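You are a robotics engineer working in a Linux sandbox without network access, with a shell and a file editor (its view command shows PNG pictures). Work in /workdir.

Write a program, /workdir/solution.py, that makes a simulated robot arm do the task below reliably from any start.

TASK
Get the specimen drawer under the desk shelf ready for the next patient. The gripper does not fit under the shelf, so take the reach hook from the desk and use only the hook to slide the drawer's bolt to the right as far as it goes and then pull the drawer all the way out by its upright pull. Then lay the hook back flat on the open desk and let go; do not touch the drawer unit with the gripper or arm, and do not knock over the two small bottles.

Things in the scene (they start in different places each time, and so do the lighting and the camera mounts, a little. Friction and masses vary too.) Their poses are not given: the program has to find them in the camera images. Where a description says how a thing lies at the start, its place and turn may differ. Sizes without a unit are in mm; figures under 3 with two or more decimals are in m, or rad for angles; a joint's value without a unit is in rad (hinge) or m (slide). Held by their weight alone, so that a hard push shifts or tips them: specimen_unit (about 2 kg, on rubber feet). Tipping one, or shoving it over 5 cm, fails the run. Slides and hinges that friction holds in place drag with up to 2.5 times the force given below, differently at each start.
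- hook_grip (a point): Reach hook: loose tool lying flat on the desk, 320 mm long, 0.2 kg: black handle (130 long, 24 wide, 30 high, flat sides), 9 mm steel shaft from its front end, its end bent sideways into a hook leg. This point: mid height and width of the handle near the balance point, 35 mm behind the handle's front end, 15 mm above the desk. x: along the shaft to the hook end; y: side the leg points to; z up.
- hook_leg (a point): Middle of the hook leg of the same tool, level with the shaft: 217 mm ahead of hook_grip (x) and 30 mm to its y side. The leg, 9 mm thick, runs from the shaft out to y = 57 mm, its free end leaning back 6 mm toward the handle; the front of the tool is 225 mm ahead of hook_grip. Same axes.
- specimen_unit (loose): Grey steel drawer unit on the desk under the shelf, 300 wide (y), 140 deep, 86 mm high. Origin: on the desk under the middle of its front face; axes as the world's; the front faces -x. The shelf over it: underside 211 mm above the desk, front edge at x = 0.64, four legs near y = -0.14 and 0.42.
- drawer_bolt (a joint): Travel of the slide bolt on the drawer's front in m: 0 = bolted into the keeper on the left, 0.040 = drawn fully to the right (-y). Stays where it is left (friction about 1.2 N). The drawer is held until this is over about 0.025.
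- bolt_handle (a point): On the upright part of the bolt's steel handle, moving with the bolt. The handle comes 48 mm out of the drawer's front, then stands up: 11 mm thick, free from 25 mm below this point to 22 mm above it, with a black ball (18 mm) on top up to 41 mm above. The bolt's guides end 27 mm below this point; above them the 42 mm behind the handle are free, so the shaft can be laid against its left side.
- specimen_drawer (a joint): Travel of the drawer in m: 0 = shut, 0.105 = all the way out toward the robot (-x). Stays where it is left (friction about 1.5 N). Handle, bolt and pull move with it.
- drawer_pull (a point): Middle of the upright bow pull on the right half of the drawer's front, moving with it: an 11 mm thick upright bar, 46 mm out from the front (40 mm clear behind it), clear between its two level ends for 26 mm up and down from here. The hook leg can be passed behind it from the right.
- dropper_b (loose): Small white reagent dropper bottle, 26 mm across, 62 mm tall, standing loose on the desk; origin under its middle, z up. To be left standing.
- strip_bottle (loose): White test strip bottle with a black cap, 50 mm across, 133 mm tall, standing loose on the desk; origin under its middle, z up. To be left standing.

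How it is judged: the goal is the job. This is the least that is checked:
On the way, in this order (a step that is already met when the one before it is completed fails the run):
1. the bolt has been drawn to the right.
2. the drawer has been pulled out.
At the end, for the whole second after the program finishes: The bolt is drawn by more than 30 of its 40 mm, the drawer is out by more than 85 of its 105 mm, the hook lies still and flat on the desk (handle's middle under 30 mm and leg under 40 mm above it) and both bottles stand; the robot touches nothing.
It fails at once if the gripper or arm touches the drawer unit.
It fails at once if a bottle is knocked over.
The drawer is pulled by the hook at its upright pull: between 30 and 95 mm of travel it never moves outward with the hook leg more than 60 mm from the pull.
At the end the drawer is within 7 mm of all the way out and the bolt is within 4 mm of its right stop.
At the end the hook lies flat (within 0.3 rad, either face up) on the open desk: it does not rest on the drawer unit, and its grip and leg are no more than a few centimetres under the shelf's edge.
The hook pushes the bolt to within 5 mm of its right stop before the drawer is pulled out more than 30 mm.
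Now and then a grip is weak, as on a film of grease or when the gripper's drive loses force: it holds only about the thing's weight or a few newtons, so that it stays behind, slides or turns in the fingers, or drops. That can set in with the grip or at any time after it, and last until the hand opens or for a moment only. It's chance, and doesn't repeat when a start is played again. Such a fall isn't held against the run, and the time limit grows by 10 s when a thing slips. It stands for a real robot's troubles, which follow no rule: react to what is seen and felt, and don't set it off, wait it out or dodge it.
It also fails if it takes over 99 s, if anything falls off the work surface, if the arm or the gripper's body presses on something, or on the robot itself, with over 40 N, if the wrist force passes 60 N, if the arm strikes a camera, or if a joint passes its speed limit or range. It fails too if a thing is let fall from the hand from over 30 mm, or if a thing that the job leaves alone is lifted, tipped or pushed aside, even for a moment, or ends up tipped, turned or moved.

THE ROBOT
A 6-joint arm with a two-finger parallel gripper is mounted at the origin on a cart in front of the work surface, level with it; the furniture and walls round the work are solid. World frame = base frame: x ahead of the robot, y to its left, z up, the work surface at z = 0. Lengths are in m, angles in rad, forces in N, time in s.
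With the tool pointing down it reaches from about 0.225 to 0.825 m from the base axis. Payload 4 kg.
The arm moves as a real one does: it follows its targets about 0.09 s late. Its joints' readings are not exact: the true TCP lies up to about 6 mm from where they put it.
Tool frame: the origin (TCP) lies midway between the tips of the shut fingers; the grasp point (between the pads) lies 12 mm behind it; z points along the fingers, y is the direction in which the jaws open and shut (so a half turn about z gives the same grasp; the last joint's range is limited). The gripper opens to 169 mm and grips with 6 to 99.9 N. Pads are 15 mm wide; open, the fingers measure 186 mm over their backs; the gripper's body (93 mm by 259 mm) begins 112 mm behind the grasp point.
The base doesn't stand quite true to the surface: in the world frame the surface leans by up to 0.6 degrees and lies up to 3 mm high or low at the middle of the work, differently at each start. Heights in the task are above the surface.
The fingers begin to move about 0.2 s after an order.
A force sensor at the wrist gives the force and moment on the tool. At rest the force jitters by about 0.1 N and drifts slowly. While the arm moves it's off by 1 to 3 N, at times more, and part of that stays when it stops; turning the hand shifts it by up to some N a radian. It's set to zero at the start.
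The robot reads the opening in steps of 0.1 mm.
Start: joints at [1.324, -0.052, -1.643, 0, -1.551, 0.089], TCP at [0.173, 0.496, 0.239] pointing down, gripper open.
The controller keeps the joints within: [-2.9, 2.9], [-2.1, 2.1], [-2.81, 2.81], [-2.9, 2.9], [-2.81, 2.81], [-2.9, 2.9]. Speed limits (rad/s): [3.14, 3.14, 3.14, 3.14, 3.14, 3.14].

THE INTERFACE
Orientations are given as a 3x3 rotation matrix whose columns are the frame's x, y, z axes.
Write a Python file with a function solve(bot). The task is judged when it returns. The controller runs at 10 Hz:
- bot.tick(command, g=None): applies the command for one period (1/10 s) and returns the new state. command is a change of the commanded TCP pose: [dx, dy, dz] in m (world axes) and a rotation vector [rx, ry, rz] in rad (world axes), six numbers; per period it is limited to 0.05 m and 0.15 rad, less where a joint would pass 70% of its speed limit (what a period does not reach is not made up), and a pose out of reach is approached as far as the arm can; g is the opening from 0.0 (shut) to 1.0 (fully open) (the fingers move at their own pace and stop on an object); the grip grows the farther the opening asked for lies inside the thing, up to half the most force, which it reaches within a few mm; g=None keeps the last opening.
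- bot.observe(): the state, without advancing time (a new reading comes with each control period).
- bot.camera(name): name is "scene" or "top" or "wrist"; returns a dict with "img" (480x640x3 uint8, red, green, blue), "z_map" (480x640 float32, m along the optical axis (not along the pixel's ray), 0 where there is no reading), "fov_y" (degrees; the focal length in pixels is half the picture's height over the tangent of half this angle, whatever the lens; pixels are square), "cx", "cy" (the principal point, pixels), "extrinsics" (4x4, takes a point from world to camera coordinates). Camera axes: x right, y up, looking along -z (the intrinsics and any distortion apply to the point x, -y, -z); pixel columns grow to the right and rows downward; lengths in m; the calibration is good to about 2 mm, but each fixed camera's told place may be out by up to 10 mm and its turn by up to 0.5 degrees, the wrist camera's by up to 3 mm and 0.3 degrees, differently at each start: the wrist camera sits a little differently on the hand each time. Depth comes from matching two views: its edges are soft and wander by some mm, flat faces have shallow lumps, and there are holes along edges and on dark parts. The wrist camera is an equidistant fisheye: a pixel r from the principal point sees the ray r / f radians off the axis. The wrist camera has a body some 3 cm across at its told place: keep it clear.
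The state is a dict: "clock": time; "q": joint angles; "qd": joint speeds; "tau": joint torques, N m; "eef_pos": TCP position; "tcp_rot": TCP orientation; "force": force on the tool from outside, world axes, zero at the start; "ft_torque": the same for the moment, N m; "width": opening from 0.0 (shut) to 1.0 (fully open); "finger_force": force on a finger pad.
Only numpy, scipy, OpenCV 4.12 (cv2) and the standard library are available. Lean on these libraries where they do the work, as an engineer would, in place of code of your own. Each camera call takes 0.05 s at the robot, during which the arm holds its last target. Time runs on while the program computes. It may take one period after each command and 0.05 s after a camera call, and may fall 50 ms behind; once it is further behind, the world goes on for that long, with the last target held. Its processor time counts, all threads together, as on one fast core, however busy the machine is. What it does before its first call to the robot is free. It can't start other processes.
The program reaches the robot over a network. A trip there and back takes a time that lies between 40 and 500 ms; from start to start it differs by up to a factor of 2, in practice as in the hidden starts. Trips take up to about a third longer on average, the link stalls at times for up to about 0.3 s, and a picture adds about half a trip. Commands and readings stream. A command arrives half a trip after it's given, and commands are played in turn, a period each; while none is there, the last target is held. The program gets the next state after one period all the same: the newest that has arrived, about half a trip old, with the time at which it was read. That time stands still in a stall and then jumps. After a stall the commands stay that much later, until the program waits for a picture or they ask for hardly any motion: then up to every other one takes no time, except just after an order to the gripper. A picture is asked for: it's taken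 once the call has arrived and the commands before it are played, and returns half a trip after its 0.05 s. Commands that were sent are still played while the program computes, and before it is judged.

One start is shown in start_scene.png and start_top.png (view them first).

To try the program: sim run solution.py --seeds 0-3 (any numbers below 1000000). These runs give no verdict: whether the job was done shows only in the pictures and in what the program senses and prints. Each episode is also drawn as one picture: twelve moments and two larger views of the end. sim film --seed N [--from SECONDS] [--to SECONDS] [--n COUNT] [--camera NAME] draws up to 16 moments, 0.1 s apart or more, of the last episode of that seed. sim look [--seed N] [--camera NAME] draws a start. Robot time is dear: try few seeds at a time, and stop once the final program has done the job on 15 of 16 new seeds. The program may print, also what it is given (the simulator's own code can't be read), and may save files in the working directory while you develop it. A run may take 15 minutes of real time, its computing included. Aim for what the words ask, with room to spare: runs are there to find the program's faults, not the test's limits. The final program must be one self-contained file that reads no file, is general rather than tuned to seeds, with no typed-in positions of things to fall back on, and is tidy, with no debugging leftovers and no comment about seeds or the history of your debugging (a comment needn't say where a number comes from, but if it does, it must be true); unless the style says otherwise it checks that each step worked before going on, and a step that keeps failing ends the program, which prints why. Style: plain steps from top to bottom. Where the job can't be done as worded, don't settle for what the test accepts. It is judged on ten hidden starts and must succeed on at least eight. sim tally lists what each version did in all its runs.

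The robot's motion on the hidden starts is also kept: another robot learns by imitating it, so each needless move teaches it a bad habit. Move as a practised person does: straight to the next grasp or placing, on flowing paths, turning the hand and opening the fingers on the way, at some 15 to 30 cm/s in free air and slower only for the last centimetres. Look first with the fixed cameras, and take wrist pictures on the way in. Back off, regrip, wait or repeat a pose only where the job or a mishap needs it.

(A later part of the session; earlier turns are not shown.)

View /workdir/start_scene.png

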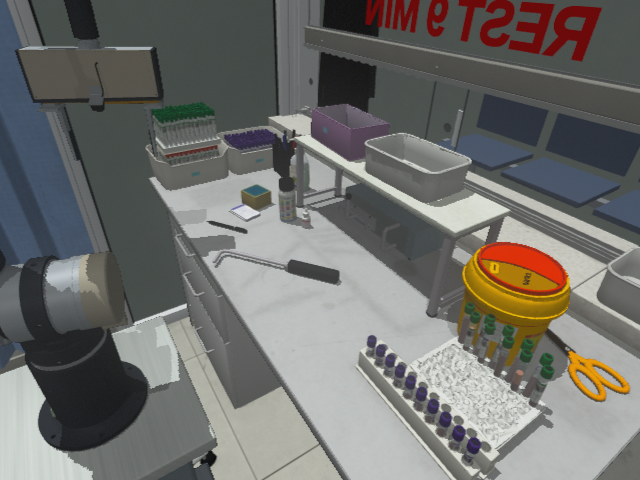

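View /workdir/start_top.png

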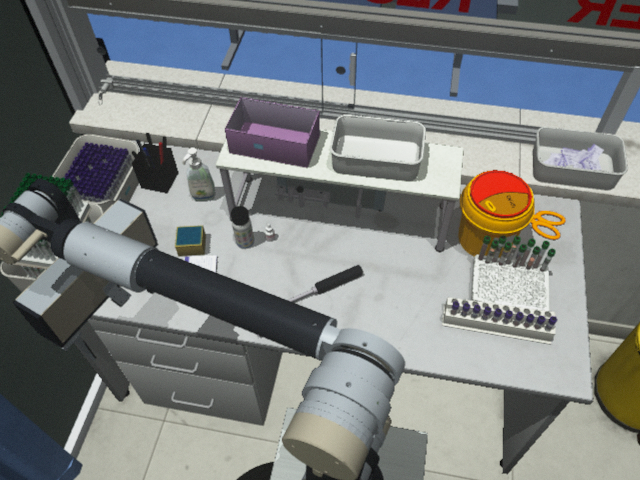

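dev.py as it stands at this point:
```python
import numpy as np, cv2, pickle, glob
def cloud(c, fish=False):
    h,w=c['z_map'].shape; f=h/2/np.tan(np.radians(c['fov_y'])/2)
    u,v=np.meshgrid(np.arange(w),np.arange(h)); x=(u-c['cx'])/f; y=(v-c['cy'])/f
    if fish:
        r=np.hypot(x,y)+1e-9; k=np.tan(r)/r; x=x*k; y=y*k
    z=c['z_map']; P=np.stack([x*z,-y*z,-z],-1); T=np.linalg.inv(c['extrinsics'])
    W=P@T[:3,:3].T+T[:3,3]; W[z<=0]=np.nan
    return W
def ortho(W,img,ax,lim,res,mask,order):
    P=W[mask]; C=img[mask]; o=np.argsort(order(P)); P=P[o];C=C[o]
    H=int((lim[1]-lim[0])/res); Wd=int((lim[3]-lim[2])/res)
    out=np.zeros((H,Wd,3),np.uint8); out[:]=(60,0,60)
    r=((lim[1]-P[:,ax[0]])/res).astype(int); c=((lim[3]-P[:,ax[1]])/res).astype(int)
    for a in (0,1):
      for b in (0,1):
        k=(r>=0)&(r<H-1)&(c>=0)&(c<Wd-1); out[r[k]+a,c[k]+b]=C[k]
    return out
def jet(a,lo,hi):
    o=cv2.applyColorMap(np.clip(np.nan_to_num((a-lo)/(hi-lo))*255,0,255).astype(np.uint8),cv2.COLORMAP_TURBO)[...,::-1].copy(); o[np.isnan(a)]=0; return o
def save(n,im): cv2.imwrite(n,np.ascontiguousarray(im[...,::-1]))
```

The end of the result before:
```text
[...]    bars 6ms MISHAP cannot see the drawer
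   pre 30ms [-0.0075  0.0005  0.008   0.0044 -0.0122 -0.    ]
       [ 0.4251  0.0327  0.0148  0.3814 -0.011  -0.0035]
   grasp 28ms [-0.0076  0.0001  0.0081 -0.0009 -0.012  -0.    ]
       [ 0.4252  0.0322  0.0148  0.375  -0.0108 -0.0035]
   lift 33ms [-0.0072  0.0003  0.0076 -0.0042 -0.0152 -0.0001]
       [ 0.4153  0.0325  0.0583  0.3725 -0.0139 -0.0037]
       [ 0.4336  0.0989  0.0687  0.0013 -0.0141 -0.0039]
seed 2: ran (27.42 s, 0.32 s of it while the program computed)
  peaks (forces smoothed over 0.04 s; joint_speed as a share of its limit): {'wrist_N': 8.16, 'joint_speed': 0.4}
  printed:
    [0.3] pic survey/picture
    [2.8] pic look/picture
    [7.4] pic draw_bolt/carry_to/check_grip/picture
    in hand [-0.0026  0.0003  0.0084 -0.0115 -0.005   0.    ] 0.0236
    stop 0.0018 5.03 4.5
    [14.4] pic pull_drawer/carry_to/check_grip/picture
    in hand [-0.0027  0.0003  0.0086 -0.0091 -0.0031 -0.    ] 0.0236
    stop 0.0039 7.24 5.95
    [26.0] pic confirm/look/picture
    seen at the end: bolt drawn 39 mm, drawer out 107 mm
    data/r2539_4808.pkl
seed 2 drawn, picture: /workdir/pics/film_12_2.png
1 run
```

View /workdir/pics/film_12_2.png

```bash
cd /workdir; cat > tr.py <<'E'
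from dev import *
import sys, solution as S
np.set_printoptions(precision=3,suppress=True,linewidth=220)
rec=pickle.load(open(sys.argv[1],'rb')); t0,t1=map(float,sys.argv[2:4]); k=int(sys.argv[4]) if len(sys.argv)>4 else 1
for i,r in enumerate(rec):
    s=r[4]
    if t0<=s['clock']<=t1 and (i%k==0 or r[0]=='c'):
        e=(S.Rotation.from_matrix(s['tcp_rot'])*S.HAND_TO_TCP).as_euler('ZYX')
        print('%.2f'%s['clock'],r[1][-28:].ljust(28),(s['eef_pos']*1000).round(1),e.round(2),s['force'].round(1),s['ft_torque'].round(2),round(s['width']*169,1),round(s['finger_force']), 'v%.0f'%(1e4*np.linalg.norm(r[2][:3])) if r[0]=='t' else 'PIC')
E
python3 tr.py data/r2539_4808.pkl 3 27
```

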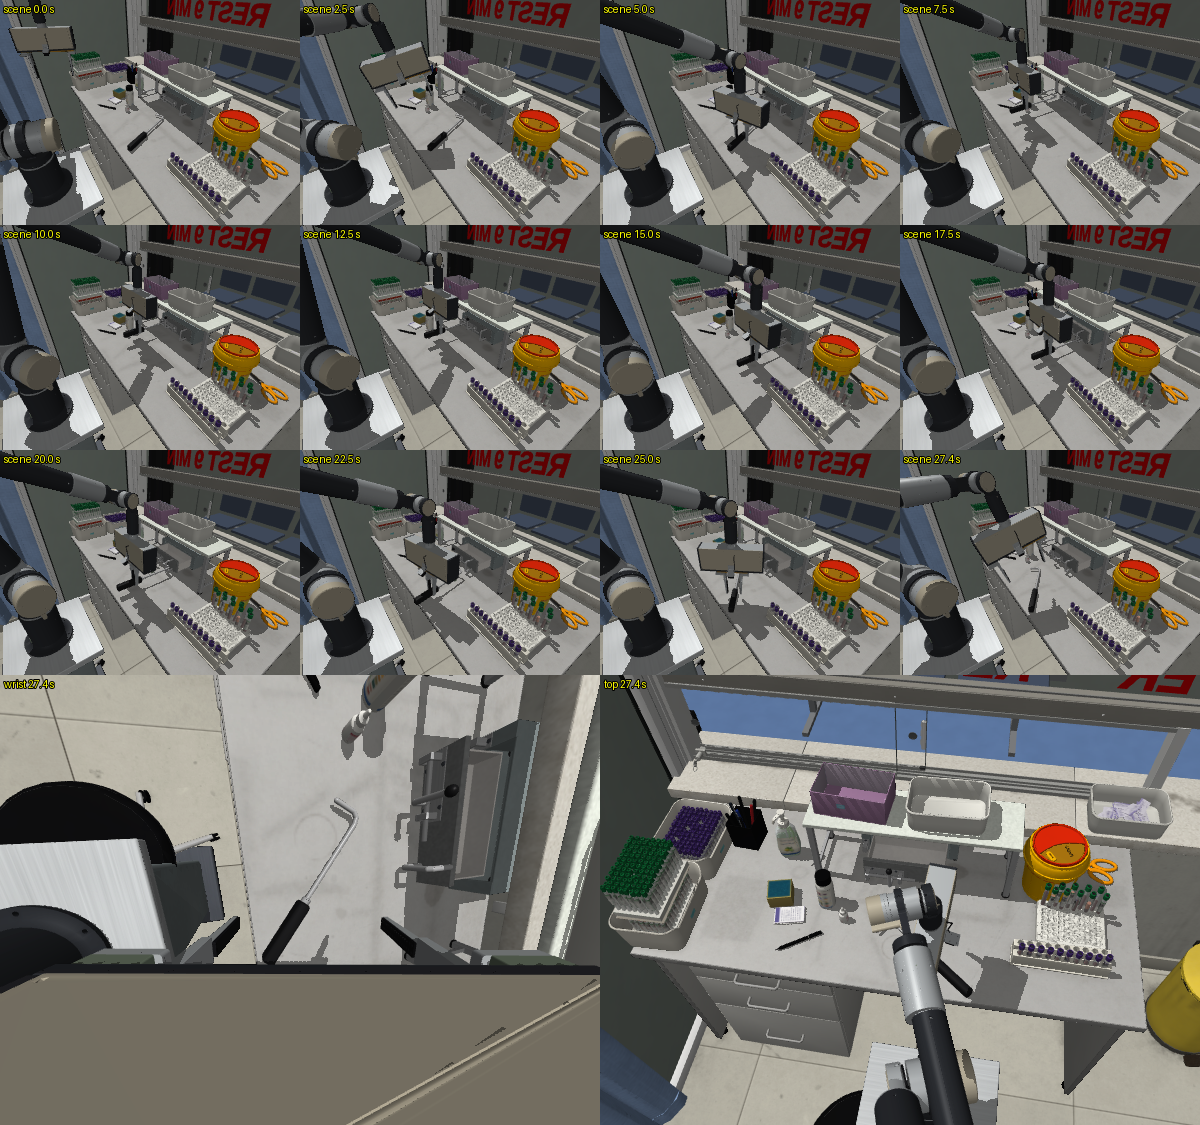

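```text
3.08 pick_up/move/tick            [361.2 159.  180.6] [ 1.21 -0.11 -0.28] [ 0.  -0.2  0.3] [0.   0.51 0.01] 169.0 0 v80
3.19 pick_up/move/tick            [361.3 159.  179.8] [ 1.21 -0.11 -0.28] [-0.1 -0.1  0.3] [0.02 0.51 0.01] 169.0 0 v170
3.29 pick_up/move/tick            [362.8 155.7 176. ] [ 1.2  -0.1  -0.28] [ 0.  -0.3  0.6] [0.02 0.48 0.01] 168.5 0 v234
3.38 pick_up/move/tick            [366.  148.1 167.4] [ 1.15 -0.09 -0.26] [-0.8  0.3  0.8] [0.09 0.5  0.03] 167.1 0 v250
3.50 pick_up/move/tick            [373.7 133.  151.6] [ 1.05 -0.08 -0.23] [0.6 0.7 0.1] [0.13 0.34 0.02] 160.8 0 v250
3.58 pick_up/move/tick            [379.1 122.2 140.3] [ 0.98 -0.07 -0.2 ] [0.1 0.6 1.5] [ 0.09  0.36 -0.  ] 154.6 0 v250
3.63 pick_up/move/tick            [383.8 113.1 130.8] [ 0.92 -0.07 -0.18] [-0.4 -0.4  0.4] [ 0.11  0.31 -0.  ] 146.0 0 v249
3.78 pick_up/move/tick            [396.4  88.8 105.4] [ 0.76 -0.05 -0.13] [-1.1  1.   0.7] [0.11 0.21 0.01] 127.8 0 v229
3.89 pick_up/move/tick            [405.4  71.2  87.1] [ 0.64 -0.04 -0.09] [-0.   0.7  0.6] [ 0.1   0.13 -0.01] 112.1 0 v172
3.99 pick_up/move/tick            [413.5  55.   70.6] [ 0.54 -0.02 -0.05] [ 0.8  0.7 -0.1] [ 0.07  0.06 -0.01] 97.4 0 v105
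4.09 pick_up/move/tick            [420.6  41.6  55.7] [ 0.46 -0.02 -0.03] [ 0.8 -1.1 -0.6] [-0.01  0.02 -0.02] 82.8 0 v74
4.17 pick_up/move/tick            [424.7  34.7  45.6] [ 0.41 -0.01 -0.01] [-0.9 -1.1 -0.3] [-0.1  -0.03 -0.02] 71.2 0 v70
4.26 pick_up/move/tick            [426.3  31.8  38.2] [ 0.39 -0.01 -0.  ] [ 0.7 -1.2 -1.1] [-0.08  0.02 -0.  ] 61.9 0 v70
4.39 pick_up/move/tick            [429.8  32.2  31. ] [ 0.38 -0.01 -0.  ] [-0.1 -0.4  0.3] [-0.01 -0.02 -0.  ] 55.8 0 v63
4.49 pick_up/move/tick            [429.7  32.7  24.2] [ 0.38 -0.01 -0.  ] [-0.5  0.3  0.4] [-0.02  0.02 -0.01] 55.1 0 v42
4.59 pick_up/move/tick            [428.6  33.1  18. ] [ 0.39 -0.01 -0.  ] [-0.2 -0.2  0.3] [-0.02  0.03  0.  ] 55.0 0 v17
4.69 pick_up/move/tick            [428.1  33.5  12.1] [ 0.39 -0.01 -0.  ] [-0.1 -0.7  0.4] [-0.04  0.01 -0.  ] 55.0 0 v3
4.73 pick_up/tick                 [428.   33.4  10.2] [ 0.39 -0.01 -0.  ] [ 0.5 -0.3 -0. ] [-0.02  0.01 -0.  ] 55.0 0 v0
4.73 pick_up/wait_for/tick        [428.   33.4  10.2] [ 0.39 -0.01 -0.  ] [ 0.5 -0.3 -0. ] [-0.02  0.01 -0.  ] 55.0 0 v0
4.96 pick_up/wait_for/tick        [428.1  33.1   6.4] [ 0.39 -0.01 -0.  ] [-0.1 -0.3 -0.2] [-0.03  0.01 -0.  ] 55.0 0 v0
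5.06 pick_up/wait_for/tick        [428.2  32.9   6.3] [ 0.39 -0.01 -0.  ] [-0.  -0.1  0. ] [-0.02  0.01 -0.  ] 55.0 0 v0
5.18 pick_up/wait_for/tick        [428.2  32.7   6.3] [ 0.38 -0.01 -0.  ] [ 0.  -0.3 -0.1] [-0.01  0.01 -0.  ] 55.0 0 v0
5.29 pick_up/wait_for/tick        [428.2  32.6   6.3] [ 0.38 -0.01 -0.  ] [-0.1 -0.2  0.2] [-0.02  0.01 -0.01] 37.5 0 v0
5.38 pick_up/wait_for/tick        [428.1  32.6   6.2] [ 0.39 -0.01 -0.  ] [-0.2 -0.   0.3] [0.03 0.01 0.  ] 23.6 50 v0
5.48 draw_bolt/carry_to/move/tick [428.1  32.6   6.2] [ 0.39 -0.01 -0.  ] [-0.2  0.1  0.5] [-0.01  0.02 -0.01] 23.6 50 v7
5.58 draw_bolt/carry_to/move/tick [428.1  32.6   6.2] [ 0.39 -0.01 -0.  ] [-0.2 -0.3  0.6] [-0.02  0.03  0.  ] 23.6 50 v33
5.69 draw_bolt/carry_to/move/tick [428.1  32.6   6.2] [ 0.39 -0.01 -0.  ] [-0.2 -0.1  0.6] [-0.    0.03 -0.01] 23.6 50 v71
5.78 draw_bolt/carry_to/move/tick [428.1  32.6   6.2] [ 0.39 -0.01 -0.  ] [-0.3 -0.   0.7] [-0.02  0.01  0.  ] 23.6 50 v126
5.88 draw_bolt/carry_to/move/tick [428.1  32.6   6.3] [ 0.39 -0.01 -0.  ] [-0.  -0.3 -2.4] [-0. -0.  0.] 23.6 50 v199
5.96 draw_bolt/carry_to/move/tick [426.4  32.4   7.5] [ 0.39 -0.01  0.  ] [-0.8 -0.  -3.9] [-0.    0.   -0.01] 23.6 50 v243
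6.08 draw_bolt/carry_to/move/tick [425.9  35.9  15.4] [ 0.37 -0.    0.  ] [-1.1 -0.9 -2.6] [-0.04 -0.01 -0.  ] 23.6 50 v250
6.17 draw_bolt/carry_to/move/tick [428.8  47.   22.7] [ 0.35 -0.    0.  ] [-0.1 -1.2 -1.9] [-0.16 -0.04 -0.  ] 23.6 50 v250
6.29 draw_bolt/carry_to/move/tick [432.7  70.   30.1] [ 0.32 -0.01  0.  ] [ 0.1 -1.2 -2. ] [-0.06 -0.04  0.  ] 23.6 50 v250
6.39 draw_bolt/carry_to/move/tick [436.7  93.8  34.8] [ 0.28 -0.01  0.  ] [-0.6 -0.3 -3.4] [-0.02 -0.01  0.  ] 23.6 50 v250
6.50 draw_bolt/carry_to/move/tick [441.2 120.8  39.6] [ 0.23 -0.01  0.  ] [ 0.1 -0.8 -1.9] [-0.   -0.05 -0.01] 23.6 50 v250
6.59 draw_bolt/carry_to/move/tick [444.1 143.8  43.5] [ 0.2  -0.01  0.  ] [-0.1 -0.9 -2.7] [-0.01 -0.06 -0.  ] 23.6 50 v235
6.69 draw_bolt/carry_to/move/tick [447.4 168.6  47.8] [ 0.16 -0.01  0.  ] [ 0.  -0.3 -3.3] [-0.   -0.06  0.  ] 23.6 50 v173
6.79 draw_bolt/carry_to/move/tick [450.9 193.   52.1] [ 0.12 -0.    0.  ] [ 0.5  0.8 -2.4] [ 0.06 -0.04 -0.01] 23.6 50 v82
6.89 draw_bolt/carry_to/move/tick [454.3 216.7  56.4] [ 0.08 -0.    0.  ] [ 0.3 -0.4 -1.1] [ 0.01 -0.07 -0.01] 23.6 50 v18
6.99 draw_bolt/carry_to/move/tick [457.5 237.6  60.2] [ 0.04 -0.    0.  ] [ 0.3 -0.3 -1.9] [ 0.07 -0.09 -0.  ] 23.6 50 v0
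7.42 /carry_to/check_grip/picture [460.2 259.4  64.1] [ 0.01  0.   -0.  ] [-0.2 -0.3 -2.4] [ 0.   -0.07 -0.01] 23.6 50 PIC
7.52 draw_bolt/move/tick          [460.2 259.5  64.1] [ 0.01  0.   -0.  ] [-0.4 -0.2 -2.3] [ 0.01 -0.07 -0.01] 23.6 50 v5
7.58 draw_bolt/move/tick          [460.3 259.5  64.2] [ 0.01  0.   -0.  ] [-0.3 -0.2 -2.3] [ 0.01 -0.06 -0.01] 23.6 50 v22
7.70 draw_bolt/move/tick          [460.4 259.6  64.2] [ 0.01  0.   -0.  ] [-0.4 -0.1 -2.4] [ 0.   -0.06 -0.02] 23.6 50 v48
7.82 draw_bolt/move/tick          [461.3 260.   64.2] [ 0.01  0.   -0.  ] [-0.8 -0.1 -2.2] [ 0.02 -0.02 -0.01] 23.6 50 v65
7.88 draw_bolt/move/tick          [462.6 260.1  64.3] [ 0.01  0.   -0.  ] [-1.2 -0.4 -2.2] [ 0.02  0.02 -0.01] 23.6 50 v70
8.02 draw_bolt/move/tick          [469.7 260.1  64.3] [ 0.01  0.   -0.  ] [-0.5 -0.3 -1.8] [ 0.   -0.03 -0.  ] 23.6 50 v70
8.12 draw_bolt/move/tick          [475.3 259.6  64.3] [ 0.01  0.   -0.  ] [-0.5 -0.4 -1.7] [-0.03 -0.01 -0.01] 23.6 50 v70
8.17 draw_bolt/move/tick          [478.3 259.7  64.3] [ 0.01  0.   -0.  ] [-0.3 -0.9 -2.3] [-0.01 -0.04  0.01] 23.6 50 v70
8.32 draw_bolt/move/tick          [489.  259.5  64.4] [ 0.01  0.   -0.  ] [-0.1 -0.2 -2.3] [-0.   -0.08  0.  ] 23.6 50 v70
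8.42 draw_bolt/move/tick          [495.9 259.5  64.4] [ 0.01  0.   -0.  ] [ 0.1 -0.5 -2.3] [ 0.01 -0.07  0.  ] 23.6 50 v69
8.52 draw_bolt/move/tick          [502.9 259.6  64.4] [ 0.01  0.   -0.  ] [-0.3 -0.6 -2.1] [ 0.01 -0.08 -0.01] 23.6 50 v58
8.57 draw_bolt/move/tick          [506.3 259.6  64.4] [ 0.01  0.   -0.  ] [-0.1 -0.4 -2.6] [ 0.01 -0.08 -0.01] 23.6 50 v35
8.69 draw_bolt/move/tick          [514.9 259.6  64.4] [ 0.02  0.   -0.  ] [ 0.1 -0.5 -2.5] [ 0.   -0.1  -0.01] 23.6 50 v12
8.81 draw_bolt/move/tick          [521.8 259.6  64.4] [ 0.02  0.   -0.  ] [ 0.5 -0.6 -2. ] [ 0.03 -0.13 -0.  ] 23.6 50 v1
8.92 draw_bolt/drive_to_stop/tick [525.9 259.   64.4] [ 0.02  0.01 -0.  ] [ 0.2 -0.2 -2.4] [ 0.02 -0.12  0.  ] 23.6 50 v3
9.00 draw_bolt/drive_to_stop/tick [527.4 258.1  64.4] [ 0.02  0.01 -0.  ] [ 0.5 -1.3 -2.2] [-0.14 -0.18 -0.  ] 23.6 50 v16
9.12 draw_bolt/drive_to_stop/tick [527.2 258.9  64.4] [ 0.02  0.01 -0.  ] [-0.2 -0.2 -1.9] [-0.01 -0.07 -0.  ] 23.6 50 v34
9.22 draw_bolt/drive_to_stop/tick [526.8 259.8  64.4] [ 0.02  0.01 -0.  ] [-0.1 -0.3 -2.6] [-0.   -0.08 -0.01] 23.6 50 v47
9.30 draw_bolt/drive_to_stop/tick [527.  259.3  64.4] [0.02 0.01 0.  ] [-0.2  0.1 -2.7] [ 0.07 -0.07  0.  ] 23.6 50 v50
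9.42 draw_bolt/drive_to_stop/tick [527.4 255.5  64.7] [0.02 0.01 0.  ] [-0.4  0.3 -2.1] [ 0.04 -0.09 -0.  ] 23.6 50 v50
9.46 draw_bolt/drive_to_stop/tick [527.3 253.5  64.6] [ 0.02  0.01 -0.  ] [ 0.2  0.  -1.8] [ 0.02 -0.09  0.  ] 23.6 50 v50
9.62 draw_bolt/drive_to_stop/tick [526.7 244.9  64.4] [ 0.02  0.01 -0.  ] [-0.5  0.3 -2.6] [ 0.16 -0.03 -0.  ] 23.6 50 v50
9.62 draw_bolt/drive_to_stop/tick [526.7 244.9  64.4] [ 0.02  0.01 -0.  ] [-0.5  0.3 -2.6] [ 0.16 -0.03 -0.  ] 23.6 50 v50
9.79 draw_bolt/drive_to_stop/tick [526.9 236.9  64.6] [0.02 0.01 0.  ] [-0.6  2.8 -2.5] [0.81 0.06 0.59] 23.6 50 v50
9.92 draw_bolt/drive_to_stop/tick [526.9 230.5  64.6] [0.02 0.01 0.  ] [-0.5  2.5 -2.7] [0.81 0.02 0.58] 23.6 50 v46
10.00 draw_bolt/drive_to_stop/tick [526.9 226.1  64.5] [0.02 0.01 0.  ] [-0.6  3.1 -2.1] [0.8  0.01 0.59] 23.6 50 v33
10.09 draw_bolt/drive_to_stop/tick [526.9 221.4  64.5] [0.02 0.01 0.  ] [ 0.2  2.6 -2.4] [ 0.79 -0.01  0.58] 23.6 50 v17
10.22 draw_bolt/drive_to_stop/tick [526.9 215.6  64.5] [0.02 0.01 0.  ] [-0.2  2.5 -2.4] [ 0.76 -0.02  0.57] 23.6 50 v8
10.32 draw_bolt/drive_to_stop/tick [527.  212.2  64.5] [0.02 0.01 0.  ] [-0.2  2.4 -3. ] [0.73 0.06 0.56] 23.6 50 v6
10.42 draw_bolt/drive_to_stop/tick [527.  210.3  64.4] [0.02 0.01 0.  ] [-0.8  2.5 -2.3] [0.73 0.07 0.56] 23.6 50 v6
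10.51 draw_bolt/drive_to_stop/tick [527.  209.5  64.4] [0.02 0.01 0.  ] [-0.6  2.8 -2.5] [0.76 0.09 0.55] 23.6 50 v6
10.62 draw_bolt/drive_to_stop/tick [527.  208.9  64.4] [ 0.02  0.01 -0.  ] [-0.7  2.8 -2.6] [0.77 0.12 0.56] 23.6 50 v6
10.72 draw_bolt/drive_to_stop/tick [527.  208.2  64.4] [ 0.02  0.01 -0.  ] [-0.5  3.2 -2.6] [0.77 0.12 0.55] 23.6 50 v6
10.82 draw_bolt/drive_to_stop/tick [527.  207.6  64.4] [ 0.02  0.01 -0.  ] [-0.6  2.6 -2.5] [0.76 0.14 0.55] 23.6 50 v6
10.92 draw_bolt/drive_to_stop/tick [527.2 207.   64.4] [ 0.02  0.01 -0.  ] [-0.8  2.6 -2.4] [0.77 0.13 0.55] 23.6 50 v6
11.01 draw_bolt/drive_to_stop/tick [527.2 206.5  64.5] [ 0.02  0.01 -0.  ] [-0.7  2.6 -2.4] [0.77 0.12 0.56] 23.6 50 v6
11.11 draw_bolt/drive_to_stop/tick [527.2 205.8  64.5] [ 0.02  0.01 -0.  ] [-0.9  2.8 -2.3] [0.76 0.13 0.56] 23.6 50 v6
11.21 draw_bolt/drive_to_stop/tick [527.2 205.2  64.5] [ 0.02  0.01 -0.  ] [-0.6  2.8 -2.3] [0.83 0.13 0.61] 23.6 50 v6
11.29 draw_bolt/drive_to_stop/tick [527.2 204.9  64.5] [ 0.02  0.01 -0.  ] [-0.9  3.7 -2.3] [0.96 0.18 0.7 ] 23.6 50 v6
11.42 draw_bolt/drive_to_stop/tick [527.2 204.3  64.5] [ 0.02  0.01 -0.  ] [-0.8  4.5 -2.4] [1.18 0.2  0.85] 23.6 50 v6
11.51 draw_bolt/drive_to_stop/tick [527.2 203.9  64.5] [0.02 0.01 0.  ] [-1.2  5.  -2.4] [1.34 0.23 0.97] 23.6 50 v6
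11.62 draw_bolt/move/tick          [527.2 203.5  64.5] [0.02 0.01 0.  ] [-1.2  5.8 -2.8] [1.5  0.27 1.1 ] 23.6 50 v5
11.69 draw_bolt/move/tick          [527.2 203.2  64.6] [0.02 0.01 0.  ] [-1.3  5.9 -2.6] [1.61 0.29 1.16] 23.6 50 v22
11.76 draw_bolt/move/tick          [527.2 202.9  64.6] [0.02 0.   0.  ] [-1.2  6.6 -2.6] [1.7  0.29 1.24] 23.6 50 v46
11.92 draw_bolt/move/tick          [527.2 202.8  64.6] [0.02 0.   0.  ] [-1.1  6.  -2.4] [1.62 0.26 1.22] 23.6 50 v50
11.99 draw_bolt/move/tick          [527.1 203.6  64.6] [0.02 0.   0.  ] [ 0.6  4.6 -2.4] [ 1.32 -0.15  1.03] 23.6 50 v30
12.10 draw_bolt/move/tick          [526.9 206.6  64.3] [ 0.01  0.   -0.  ] [-0.7  1.2 -2.4] [0.39 0.05 0.3 ] 23.6 50 v9
12.21 draw_bolt/move/tick          [527.3 210.6  64.3] [ 0.01  0.   -0.  ] [ 0.4 -0.7 -2.4] [-0.   -0.09 -0.  ] 23.6 50 v1
12.29 ll_drawer/carry_to/move/tick [527.5 213.7  64.4] [ 0.01  0.   -0.  ] [-0.   0.1 -2.3] [ 0.08 -0.08  0.  ] 23.6 50 v9
12.37 ll_drawer/carry_to/move/tick [527.6 215.3  64.5] [ 0.02  0.   -0.  ] [-0.2  0.1 -2.2] [ 0.02 -0.08  0.01] 23.6 50 v45
12.52 ll_drawer/carry_to/move/tick [527.5 216.4  64.5] [ 0.02  0.   -0.  ] [-0.1 -0.7 -2.2] [ 0.01 -0.06  0.  ] 23.6 50 v95
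12.57 ll_drawer/carry_to/move/tick [527.3 216.8  64.5] [ 0.02  0.   -0.  ] [ 0.1 -0.6 -2.4] [-0.01 -0.09  0.01] 23.6 50 v131
12.72 ll_drawer/carry_to/move/tick [522.2 216.4  64.7] [ 0.02  0.01 -0.  ] [ 1.3 -0.  -1.8] [ 0.05 -0.19 -0.  ] 23.6 50 v137
12.82 ll_drawer/carry_to/move/tick [512.1 216.2  64.5] [ 0.01  0.01 -0.  ] [ 0.7  0.3 -1.9] [-0.   -0.18 -0.  ] 23.6 50 v123
12.86 ll_drawer/carry_to/move/tick [506.7 216.4  64.5] [ 0.02  0.01 -0.  ] [ 0.3  0.8 -2. ] [ 0.01 -0.1   0.  ] 23.6 50 v148
13.02 ll_drawer/carry_to/move/tick [484.8 217.   64.6] [ 0.02  0.01 -0.  ] [-0.2  0.2 -1.9] [-0.02 -0.07 -0.  ] 23.6 50 v214
13.07 ll_drawer/carry_to/move/tick [477.6 215.3  64.4] [0.02 0.01 0.  ] [-0.9  1.1 -1.8] [ 0.18  0.04 -0.  ] 23.6 50 v247
13.22 ll_drawer/carry_to/move/tick [466.9 199.6  62.8] [0.02 0.01 0.  ] [-1.1  1.4 -2.3] [0.21 0.03 0.01] 23.6 50 v250
13.28 ll_drawer/carry_to/move/tick [465.1 186.3  61.3] [0.02 0.01 0.  ] [-0.6  2.2 -2.2] [ 0.14  0.02 -0.01] 23.6 50 v250
13.40 ll_drawer/carry_to/move/tick [464.2 159.   58.4] [0.02 0.01 0.  ] [-0.2 -0.4 -2.4] [-0.03 -0.03  0.  ] 23.6 50 v250
13.48 ll_drawer/carry_to/move/tick [464.2 139.8  56.4] [0.02 0.01 0.  ] [ 0.  -0.1 -2.1] [-0.02 -0.08 -0.01] 23.6 50 v250
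13.61 ll_drawer/carry_to/move/tick [464.2 108.9  53.1] [0.02 0.01 0.  ] [-0.8 -0.9 -2. ] [ 0.04 -0.04 -0.01] 23.6 50 v240
13.72 ll_drawer/carry_to/move/tick [464.1  82.1  50.2] [0.02 0.01 0.  ] [-0.5 -0.6 -2.2] [-0.02 -0.07 -0.  ] 23.6 50 v186
13.79 ll_drawer/carry_to/move/tick [464.2  63.4  48.3] [0.02 0.01 0.  ] [-0.4 -1.1 -2. ] [-0.04 -0.07 -0.01] 23.6 50 v97
13.91 ll_drawer/carry_to/move/tick [464.1  35.3  45.3] [0.02 0.01 0.  ] [-0.4 -0.2 -2. ] [-0.04 -0.05  0.  ] 23.6 50 v25
14.02 ll_drawer/carry_to/move/tick [464.   13.8  43.2] [0.02 0.01 0.  ] [-0.6 -2.9 -2.6] [-0.25 -0.06 -0.  ] 23.6 50 v1
14.38 /carry_to/check_grip/picture [464.4  -0.1  42. ] [0.02 0.   0.  ] [-0.1 -0.3 -2.3] [-0.02 -0.07 -0.01] 23.6 50 PIC
14.47 pull_drawer/move/tick        [464.4   0.3  42. ] [0.02 0.   0.  ] [-0.1 -0.1 -2.3] [ 0.02 -0.07 -0.  ] 23.6 50 v7
14.57 pull_drawer/move/tick        [464.4   1.   42. ] [0.02 0.   0.  ] [-0.3 -0.1 -2.1] [-0.01 -0.07  0.  ] 23.6 50 v33
14.68 pull_drawer/move/tick        [464.3   0.6  41.6] [ 0.02  0.01 -0.  ] [-0.  -0.  -2.1] [-0.02 -0.08 -0.01] 23.6 50 v72
14.78 pull_drawer/move/tick        [464.2   0.1  40. ] [ 0.02  0.01 -0.  ] [-1.  -0.  -2.7] [-0.02 -0.01 -0.  ] 23.6 50 v98
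14.86 pull_drawer/move/tick        [467.3  -0.3  39.9] [ 0.02  0.01 -0.  ] [-1.   0.2 -2.7] [ 0.02 -0.01 -0.01] 23.6 50 v105
14.94 pull_drawer/move/tick        [474.8  -0.3  40.4] [ 0.02  0.01 -0.  ] [-1.2 -0.8 -2.3] [-0.01 -0.03 -0.  ] 23.6 50 v105
15.06 pull_drawer/move/tick        [487.6  -0.4  41. ] [ 0.02  0.   -0.  ] [-0.5 -0.4 -1.8] [-0.01 -0.08 -0.  ] 23.6 50 v103
15.17 pull_drawer/move/tick        [499.   -0.4  41.1] [ 0.02  0.   -0.  ] [-0.7  0.1 -2.4] [-0.01 -0.07 -0.01] 23.6 50 v85
15.27 pull_drawer/move/tick        [509.4  -0.3  41.2] [ 0.02  0.   -0.  ] [-0.8 -0.3 -2.4] [-0.   -0.09 -0.01] 23.6 50 v61
15.36 pull_drawer/move/tick        [518.4   0.   41.2] [ 0.02  0.   -0.  ] [-0.4  0.3 -1.7] [-0.02 -0.09 -0.01] 23.6 50 v62
15.47 pull_drawer/move/tick        [527.1   1.   41.2] [ 0.01  0.   -0.  ] [-0.5 -0.6 -1.5] [-0.04 -0.11 -0.01] 23.6 50 v69
15.56 pull_drawer/move/tick        [530.4   4.   41.2] [ 0.01  0.   -0.  ] [-0.2 -0.4 -2.1] [-0.03 -0.12 -0.  ] 23.6 50 v70
15.64 pull_drawer/move/tick        [531.6   9.5  41.3] [ 0.01  0.   -0.  ] [ 0.1 -0.6 -1.9] [-0.04 -0.11  0.01] 23.6 50 v70
15.75 pull_drawer/move/tick        [531.7  17.7  41.3] [ 0.01  0.   -0.  ] [-0.4  0.  -1.9] [-0.01 -0.07 -0.01] 23.6 50 v70
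15.82 pull_drawer/move/tick        [531.5  23.7  41.4] [ 0.02  0.   -0.  ] [-0.2 -0.1 -1.8] [-0.01 -0.07 -0.01] 23.6 50 v67
15.96 pull_drawer/move/tick        [531.3  33.8  41.4] [ 0.02  0.   -0.  ] [ 0.5 -0.2 -1.8] [-0.01 -0.08  0.  ] 23.6 50 v53
16.07 pull_drawer/move/tick        [531.2  41.6  41.4] [ 0.02  0.   -0.  ] [-0.3 -0.1 -2.2] [-0.   -0.06 -0.01] 23.6 50 v28
16.16 pull_drawer/move/tick        [531.1  46.9  41.4] [ 0.02  0.   -0.  ] [-0.5 -0.  -2.5] [ 0.03 -0.07 -0.01] 23.6 50 v8
16.23 pull_drawer/move/tick        [531.1  50.5  41.3] [ 0.02  0.   -0.  ] [ 0.2  0.5 -2. ] [ 0.15 -0.07 -0.01] 23.6 50 v0
16.38 ll_drawer/drive_to_stop/tick [531.1  53.8  41.3] [ 0.02  0.   -0.  ] [-0.  -0.  -2.5] [ 0.05 -0.07 -0.  ] 23.6 50 v5
16.46 ll_drawer/drive_to_stop/tick [531.   54.6  41.3] [ 0.02  0.   -0.  ] [-0.3  0.1 -2.5] [ 0.03 -0.07 -0.01] 23.6 50 v22
16.57 ll_drawer/drive_to_stop/tick [531.   54.7  41.3] [ 0.02  0.   -0.  ] [ 0.  -0.2 -2.1] [-0.   -0.08 -0.  ] 23.6 50 v48
16.67 ll_drawer/drive_to_stop/tick [531.   54.8  41.3] [ 0.02  0.   -0.  ] [ 0.1 -0.4 -2.8] [-0.   -0.09 -0.01] 23.6 50 v65
16.74 ll_drawer/drive_to_stop/tick [530.5  54.9  41.8] [ 0.02  0.   -0.  ] [ 1.  -0.4 -1.8] [ 0.02 -0.22 -0.01] 23.6 50 v70
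16.79 ll_drawer/drive_to_stop/tick [528.8  54.9  41.8] [ 0.02  0.   -0.  ] [ 0.4 -0.5 -2.3] [-0.   -0.14  0.  ] 23.6 50 v70
16.94 ll_drawer/drive_to_stop/tick [519.7  54.7  41.4] [ 0.02  0.   -0.  ] [ 0.1 -0.3 -1.9] [-0.   -0.09 -0.01] 23.6 50 v70
17.07 ll_drawer/drive_to_stop/tick [510.4  54.5  41.5] [ 0.02  0.01 -0.  ] [-1.3 -0.6 -1.9] [-0.06 -0.19 -0.01] 23.6 50 v70
17.18 ll_drawer/drive_to_stop/tick [507.1  54.9  42. ] [0.02 0.   0.  ] [ 3.3 -0.2 -2.6] [ 0.08 -0.86  0.  ] 23.6 50 v70
17.24 ll_drawer/drive_to_stop/tick [502.4  54.9  41.9] [0.01 0.   0.  ] [ 3.2  0.4 -2.6] [ 0.06 -0.78 -0.  ] 23.6 50 v70
17.36 ll_drawer/drive_to_stop/tick [494.   54.9  41.7] [0.02 0.   0.  ] [ 2.9  0.7 -2.5] [ 0.08 -0.79 -0.  ] 23.6 50 v70
17.45 ll_drawer/drive_to_stop/tick [487.4  54.8  41.6] [0.02 0.   0.  ] [ 3.4  0.4 -3.2] [ 0.09 -0.83  0.  ] 23.6 50 v70
17.56 ll_drawer/drive_to_stop/tick [479.4  54.7  41.6] [ 0.02  0.   -0.  ] [ 3.4  0.4 -2.1] [ 0.09 -0.84 -0.  ] 23.6 50 v70
17.66 ll_drawer/drive_to_stop/tick [472.2  54.6  41.5] [ 0.02  0.   -0.  ] [ 2.7 -0.1 -2.2] [ 0.09 -0.86 -0.01] 23.6 50 v70
17.77 ll_drawer/drive_to_stop/tick [464.5  54.5  41.5] [ 0.02  0.   -0.  ] [ 2.8 -0.1 -2.9] [ 0.08 -0.89 -0.01] 23.6 50 v70
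17.88 ll_drawer/drive_to_stop/tick [456.8  54.4  41.5] [ 0.02  0.   -0.  ] [ 3.   0.4 -2.3] [ 0.09 -0.88 -0.  ] 23.6 50 v70
17.98 ll_drawer/drive_to_stop/tick [449.7  54.4  41.4] [ 0.02  0.   -0.  ] [ 2.6  0.3 -1.8] [ 0.12 -0.89  0.03] 23.6 50 v70
18.06 ll_drawer/drive_to_stop/tick [443.8  54.4  41.4] [ 0.02  0.   -0.  ] [ 3.1  0.3 -1.9] [ 0.15 -0.9   0.05] 23.6 50 v62
18.17 ll_drawer/drive_to_stop/tick [436.2  54.3  41.4] [ 0.02  0.   -0.  ] [ 3.6  0.3 -2. ] [ 0.18 -0.89  0.07] 23.6 50 v43
18.27 ll_drawer/drive_to_stop/tick [428.6  54.3  41.4] [ 0.02  0.   -0.  ] [ 3.4  0.9 -2. ] [ 0.2  -0.88  0.09] 23.6 50 v21
18.37 ll_drawer/drive_to_stop/tick [422.6  54.3  41.4] [ 0.02  0.   -0.  ] [ 2.9  0.5 -1.7] [ 0.22 -0.85  0.1 ] 23.6 50 v8
18.45 ll_drawer/drive_to_stop/tick [418.1  54.2  41.4] [ 0.02  0.   -0.  ] [ 2.7  1.1 -2.1] [ 0.24 -0.81  0.14] 23.6 50 v6
18.56 ll_drawer/drive_to_stop/tick [414.5  54.2  41.4] [ 0.02  0.   -0.  ] [ 2.5  1.  -2.4] [ 0.26 -0.79  0.13] 23.6 50 v6
18.67 ll_drawer/drive_to_stop/tick [413.   54.3  41.3] [ 0.02  0.   -0.  ] [ 2.9  0.8 -2.2] [ 0.25 -0.81  0.14] 23.6 50 v6
18.77 ll_drawer/drive_to_stop/tick [412.3  54.3  41.3] [ 0.02  0.   -0.  ] [ 2.9  1.2 -2.2] [ 0.26 -0.83  0.14] 23.6 50 v6
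18.85 ll_drawer/drive_to_stop/tick [411.9  54.2  41.3] [ 0.02  0.   -0.  ] [ 3.1  1.  -2.2] [ 0.27 -0.83  0.15] 23.6 50 v6
18.94 ll_drawer/drive_to_stop/tick [411.3  54.2  41.3] [ 0.02  0.   -0.  ] [ 2.9  1.2 -2.2] [ 0.28 -0.84  0.16] 23.6 50 v6
18.97 ll_drawer/drive_to_stop/tick [411.2  54.2  41.3] [ 0.02  0.   -0.  ] [ 2.9  1.3 -2.2] [ 0.28 -0.84  0.17] 23.6 50 v6
19.17 ll_drawer/drive_to_stop/tick [409.9  54.2  41.3] [ 0.02  0.   -0.  ] [ 2.7  1.1 -2. ] [ 0.29 -0.83  0.18] 23.6 50 v6
19.28 ll_drawer/drive_to_stop/tick [409.2  54.2  41.3] [ 0.02  0.   -0.  ] [ 2.7  1.2 -2.2] [ 0.29 -0.83  0.18] 23.6 50 v6
19.37 ll_drawer/drive_to_stop/tick [408.7  54.2  41.3] [ 0.02  0.   -0.  ] [ 2.9  0.9 -2.2] [ 0.27 -0.84  0.15] 23.6 50 v6
19.48 ll_drawer/drive_to_stop/tick [408.   54.2  41.3] [ 0.02  0.   -0.  ] [ 2.9  0.9 -2.2] [ 0.26 -0.83  0.14] 23.6 50 v6
19.57 ll_drawer/drive_to_stop/tick [407.5  54.2  41.3] [ 0.02  0.   -0.  ] [ 2.8  0.9 -2.4] [ 0.25 -0.83  0.13] 23.6 50 v6
19.65 ll_drawer/drive_to_stop/tick [407.   54.2  41.3] [ 0.02  0.   -0.  ] [ 2.9  0.8 -2.3] [ 0.25 -0.82  0.14] 23.6 50 v6
19.77 ll_drawer/drive_to_stop/tick [406.2  54.2  41.3] [ 0.02  0.   -0.  ] [ 3.   0.8 -2.1] [ 0.24 -0.82  0.15] 23.6 50 v6
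19.84 ll_drawer/drive_to_stop/tick [405.8  54.2  41.3] [ 0.02  0.   -0.  ] [ 2.8  0.6 -2.1] [ 0.24 -0.82  0.13] 23.6 50 v6
19.97 ll_drawer/drive_to_stop/tick [405.3  54.2  41.4] [ 0.02  0.   -0.  ] [ 4.1  1.  -2.7] [ 0.27 -1.11  0.13] 23.6 50 v6
20.06 ll_drawer/drive_to_stop/tick [405.1  54.3  41.5] [ 0.02  0.   -0.  ] [ 5.8  1.1 -3.1] [ 0.28 -1.42  0.12] 23.6 50 v6
20.13 ll_drawer/drive_to_stop/tick [404.9  54.3  41.7] [0.02 0.   0.  ] [ 7.2  1.2 -3.6] [ 0.29 -1.69  0.09] 23.6 50 v6
20.26 pull_drawer/move/tick        [404.4  54.4  41.7] [0.02 0.   0.  ] [ 6.9  1.1 -3.3] [ 0.32 -1.68  0.12] 23.6 50 v5
20.37 pull_drawer/move/tick        [403.9  54.4  41.8] [0.02 0.   0.  ] [ 6.6  1.2 -3.7] [ 0.33 -1.62  0.14] 23.6 50 v22
20.48 pull_drawer/move/tick        [403.4  54.5  41.8] [0.02 0.   0.  ] [ 6.8  1.2 -3.3] [ 0.35 -1.61  0.15] 23.6 50 v45
20.57 pull_drawer/move/tick        [403.3  54.5  41.8] [0.02 0.   0.  ] [ 6.8  1.1 -3.6] [ 0.34 -1.59  0.14] 23.6 50 v47
20.66 pull_drawer/move/tick        [403.1  54.4  41.1] [ 0.02  0.   -0.  ] [ 6.4  1.3 -3. ] [ 0.35 -1.56  0.17] 23.6 50 v27
20.75 pull_drawer/move/tick        [403.6  54.2  40.1] [ 0.02  0.01 -0.  ] [ 0.   0.2 -2.1] [ 0.04 -0.22  0.01] 23.6 50 v7
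20.86 pull_drawer/move/tick        [407.2  53.8  39.9] [ 0.02  0.01 -0.  ] [-0.8 -0.7 -2.4] [-0.   -0.04 -0.  ] 23.6 50 v0
20.97 lay_down/move/tick           [412.5  54.   40.4] [ 0.02  0.01 -0.  ] [ 0.5 -0.5 -2. ] [ 0.02 -0.12  0.  ] 23.6 50 v7
21.07 lay_down/move/tick           [415.3  54.   40.8] [ 0.02  0.01 -0.  ] [ 0.2  0.2 -2.1] [ 0.   -0.12 -0.01] 23.6 50 v33
21.15 lay_down/move/tick           [416.   54.1  40.9] [ 0.02  0.01 -0.  ] [-0.3 -0.2 -2.3] [-0.01 -0.1  -0.  ] 23.6 50 v72
21.27 lay_down/move/tick           [416.5  53.8  41.1] [ 0.02  0.01 -0.  ] [-0.5  0.3 -2.2] [ 0.04 -0.07 -0.02] 23.6 50 v98
21.37 lay_down/move/tick           [416.8  51.6  41.1] [ 0.02  0.   -0.  ] [-0.5  0.7 -2.3] [ 0.08 -0.07 -0.  ] 23.6 50 v104
21.47 lay_down/move/tick           [417.6  46.4  41.3] [ 0.02  0.   -0.  ] [-0.5  0.3 -2.3] [ 0.07 -0.08 -0.01] 23.6 50 v96
21.57 lay_down/move/tick           [418.8  37.3  42.2] [0.01 0.   0.  ] [-0.7 -0.2 -2.1] [ 0.04 -0.1  -0.01] 23.6 50 v84
21.68 lay_down/move/tick           [418.7  27.   42.2] [0.01 0.   0.  ] [-0.3 -0.6 -1.9] [-0.03 -0.11 -0.  ] 23.6 50 v106
21.75 lay_down/move/tick           [418.   19.3  41.9] [0.01 0.   0.  ] [-0.3 -0.7 -2.1] [-0.03 -0.07 -0.01] 23.6 50 v133
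21.88 lay_down/move/tick           [413.8   8.   41.6] [0.01 0.   0.  ] [ 1.5 -1.3 -1.7] [-0.04 -0.18  0.01] 23.6 50 v132
21.98 lay_down/move/tick           [404.9   3.9  41.5] [0.01 0.   0.  ] [ 0.8 -1.7 -2.1] [-0.11 -0.16 -0.  ] 23.6 50 v97
22.07 lay_down/move/tick           [392.6   2.4  41.5] [ 0.01  0.   -0.  ] [ 0.6 -0.6 -1.7] [-0.02 -0.07  0.01] 23.6 50 v43
22.18 lay_down/move/tick           [379.4   2.   41.5] [0.02 0.   0.  ] [-0.4 -0.5 -1.4] [-0.03 -0.02 -0.  ] 23.6 50 v27
22.27 lay_down/move/tick           [367.5   2.2  41. ] [ 0.04  0.01 -0.  ] [-1.  -1.1 -1.5] [-0.02 -0.02 -0.01] 23.6 50 v35
22.33 lay_down/move/tick           [362.9   2.9  40.2] [ 0.07  0.01 -0.  ] [-0.7 -0.5 -1.8] [-0.02  0.03 -0.01] 23.6 50 v35
22.48 lay_down/move/tick           [358.9   3.3  37.4] [0.2  0.01 0.  ] [-1.1 -0.4 -2.3] [-0.02  0.04 -0.02] 23.6 50 v35
22.57 lay_down/move/tick           [360.6   3.8  35.4] [0.31 0.   0.  ] [-0.3 -0.6 -2.2] [ 0.01 -0.02 -0.01] 23.6 50 v35
22.65 lay_down/move/tick           [363.2   4.2  33. ] [0.41 0.   0.  ] [-0.1 -0.5 -1.7] [ 0.01 -0.1  -0.01] 23.6 50 v33
22.72 lay_down/move/tick           [364.2   4.4  30.9] [0.5 0.  0. ] [-0.2  0.1 -1.9] [ 0.01 -0.07 -0.  ] 23.6 50 v31
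22.85 lay_down/move/tick           [366.2   4.7  26.6] [0.67 0.   0.  ] [-0.5 -0.1 -2.6] [ 0.03 -0.06 -0.01] 23.6 50 v29
22.95 lay_down/move/tick           [367.8   5.   23.5] [0.78 0.   0.  ] [-0.2 -0.1 -3. ] [ 0.04 -0.05  0.01] 23.6 50 v25
23.07 lay_down/move/tick           [369.6   5.2  20.4] [0.87 0.   0.  ] [-0.3  0.1 -2.6] [ 0.03 -0.06  0.02] 23.6 50 v20
23.18 lay_down/move/tick           [371.    5.4  17.9] [ 0.91 -0.   -0.  ] [ 0.2 -0.  -2.1] [ 0.03 -0.08  0.  ] 23.6 50 v16
23.27 lay_down/move/tick           [371.4   5.5  15.3] [ 0.91 -0.   -0.  ] [ 0.2 -0.2 -2.2] [ 0.03 -0.06 -0.01] 23.6 50 v14
23.38 lay_down/move/tick           [371.4   5.5  12.5] [ 0.92 -0.   -0.  ] [-0.   0.2 -2. ] [ 0.03 -0.05  0.  ] 23.6 50 v10
23.47 lay_down/move/tick           [371.4   5.3  10.7] [ 0.92 -0.   -0.  ] [-0.1 -0.3 -2.1] [ 0.03 -0.04  0.  ] 23.6 50 v5
23.57 lay_down/move/tick           [371.5   5.2   9.1] [ 0.92  0.   -0.  ] [ 0.1 -0.4 -1.9] [ 0.03 -0.05 -0.  ] 23.6 50 v1
23.68 lay_down/move/tick           [371.5   5.2   7.7] [ 0.92  0.   -0.  ] [ 0.1  0.1 -2.1] [ 0.04 -0.05 -0.  ] 23.6 50 v0
23.77 lay_down/let_go/tick         [371.5   5.1   7. ] [ 0.92  0.   -0.  ] [ 0.1 -0.1 -2. ] [ 0.04 -0.05 -0.02] 23.6 50 v0
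23.87 ay_down/let_go/wait_for/tick [371.5   5.1   6.7] [ 0.92  0.   -0.  ] [-0.1 -0.3 -1.9] [ 0.03 -0.04 -0.  ] 23.6 50 v0
23.96 ay_down/let_go/wait_for/tick [371.5   5.1   6.7] [ 0.92  0.   -0.  ] [ 0.  -0.3 -1.9] [ 0.04 -0.05 -0.01] 23.6 50 v0
24.07 ay_down/let_go/wait_for/tick [371.6   5.1   6.7] [ 0.92  0.   -0.  ] [-0.1 -0.3 -1.8] [ 0.03 -0.05 -0.01] 23.6 50 v0
24.17 ay_down/let_go/wait_for/tick [371.6   5.    6.8] [ 0.92  0.   -0.  ] [-0.1 -0.   0.9] [-0.01  0.   -0.01] 26.6 0 v0
24.24 ay_down/let_go/wait_for/tick [371.6   5.    6.7] [ 0.92  0.   -0.  ] [-0.1 -0.1  0.6] [-0.02  0.01  0.  ] 41.3 0 v0
24.34 confirm/look/move/tick       [371.6   5.    6.7] [ 0.92  0.   -0.  ] [-0.2 -0.3  0.3] [ 0.  0. -0.] 53.3 0 v8
24.48 confirm/look/move/tick       [371.6   5.    6.7] [ 0.92  0.   -0.  ] [-0.1 -0.3  0.3] [ 0. -0. -0.] 54.9 0 v40
24.57 confirm/look/move/tick       [371.7   5.    6.7] [ 0.92  0.   -0.  ] [ 0.  -0.1  0.4] [ 0.   -0.   -0.01] 55.0 0 v85
24.66 confirm/look/move/tick       [371.7   5.    6.7] [ 0.92  0.   -0.  ] [-0.  -0.3  0.4] [-0.01 -0.01 -0.01] 55.0 0 v119
24.75 confirm/look/move/tick       [370.5   4.9   7.5] [0.92 0.   0.  ] [-0.5 -0.2 -0.8] [-0.    0.01 -0.01] 55.0 0 v139
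24.88 confirm/look/move/tick       [369.5   4.7  14.9] [0.92 0.   0.  ] [ 0.1 -0.1 -0.6] [-0.01  0.01  0.  ] 55.0 0 v161
24.96 confirm/look/move/tick       [370.5   4.8  24.2] [0.92 0.   0.  ] [ 0.3  0.7 -0.7] [ 0.01 -0.   -0.  ] 55.0 0 v181
25.06 confirm/look/move/tick       [370.9   4.9  37.7] [ 0.93  0.   -0.01] [-0.3  0.1 -0.4] [ 0.03 -0.01 -0.  ] 55.4 0 v188
25.06 confirm/look/move/tick       [370.9   4.9  37.7] [ 0.93  0.   -0.01] [-0.3  0.1 -0.4] [ 0.03 -0.01 -0.  ] 55.4 0 v185
25.27 confirm/look/move/tick       [370.7  14.4  74.4] [ 1.07 -0.01 -0.09] [ 1.  -0.6 -0.5] [ 0.07  0.04 -0.  ] 65.1 0 v156
25.35 confirm/look/move/tick       [368.   19.   87.5] [ 1.15 -0.01 -0.12] [-1.2 -0.8 -0.8] [0.09 0.17 0.  ] 73.5 0 v94
25.46 confirm/look/move/tick       [365.5  27.4 106.6] [ 1.27 -0.02 -0.19] [-0.8  0.3  0.3] [0.1  0.29 0.01] 92.4 0 v31
25.56 confirm/look/move/tick       [363.5  33.4 122.7] [ 1.38 -0.02 -0.24] [-0.2 -0.4  0.9] [0.06 0.39 0.01] 112.8 0 v3
25.97 confirm/look/picture         [360.1  39.7 140.2] [ 1.51 -0.02 -0.3 ] [ 0.4 -0.5 -0.4] [-0.03  0.52 -0.01] 168.5 0 PIC
```

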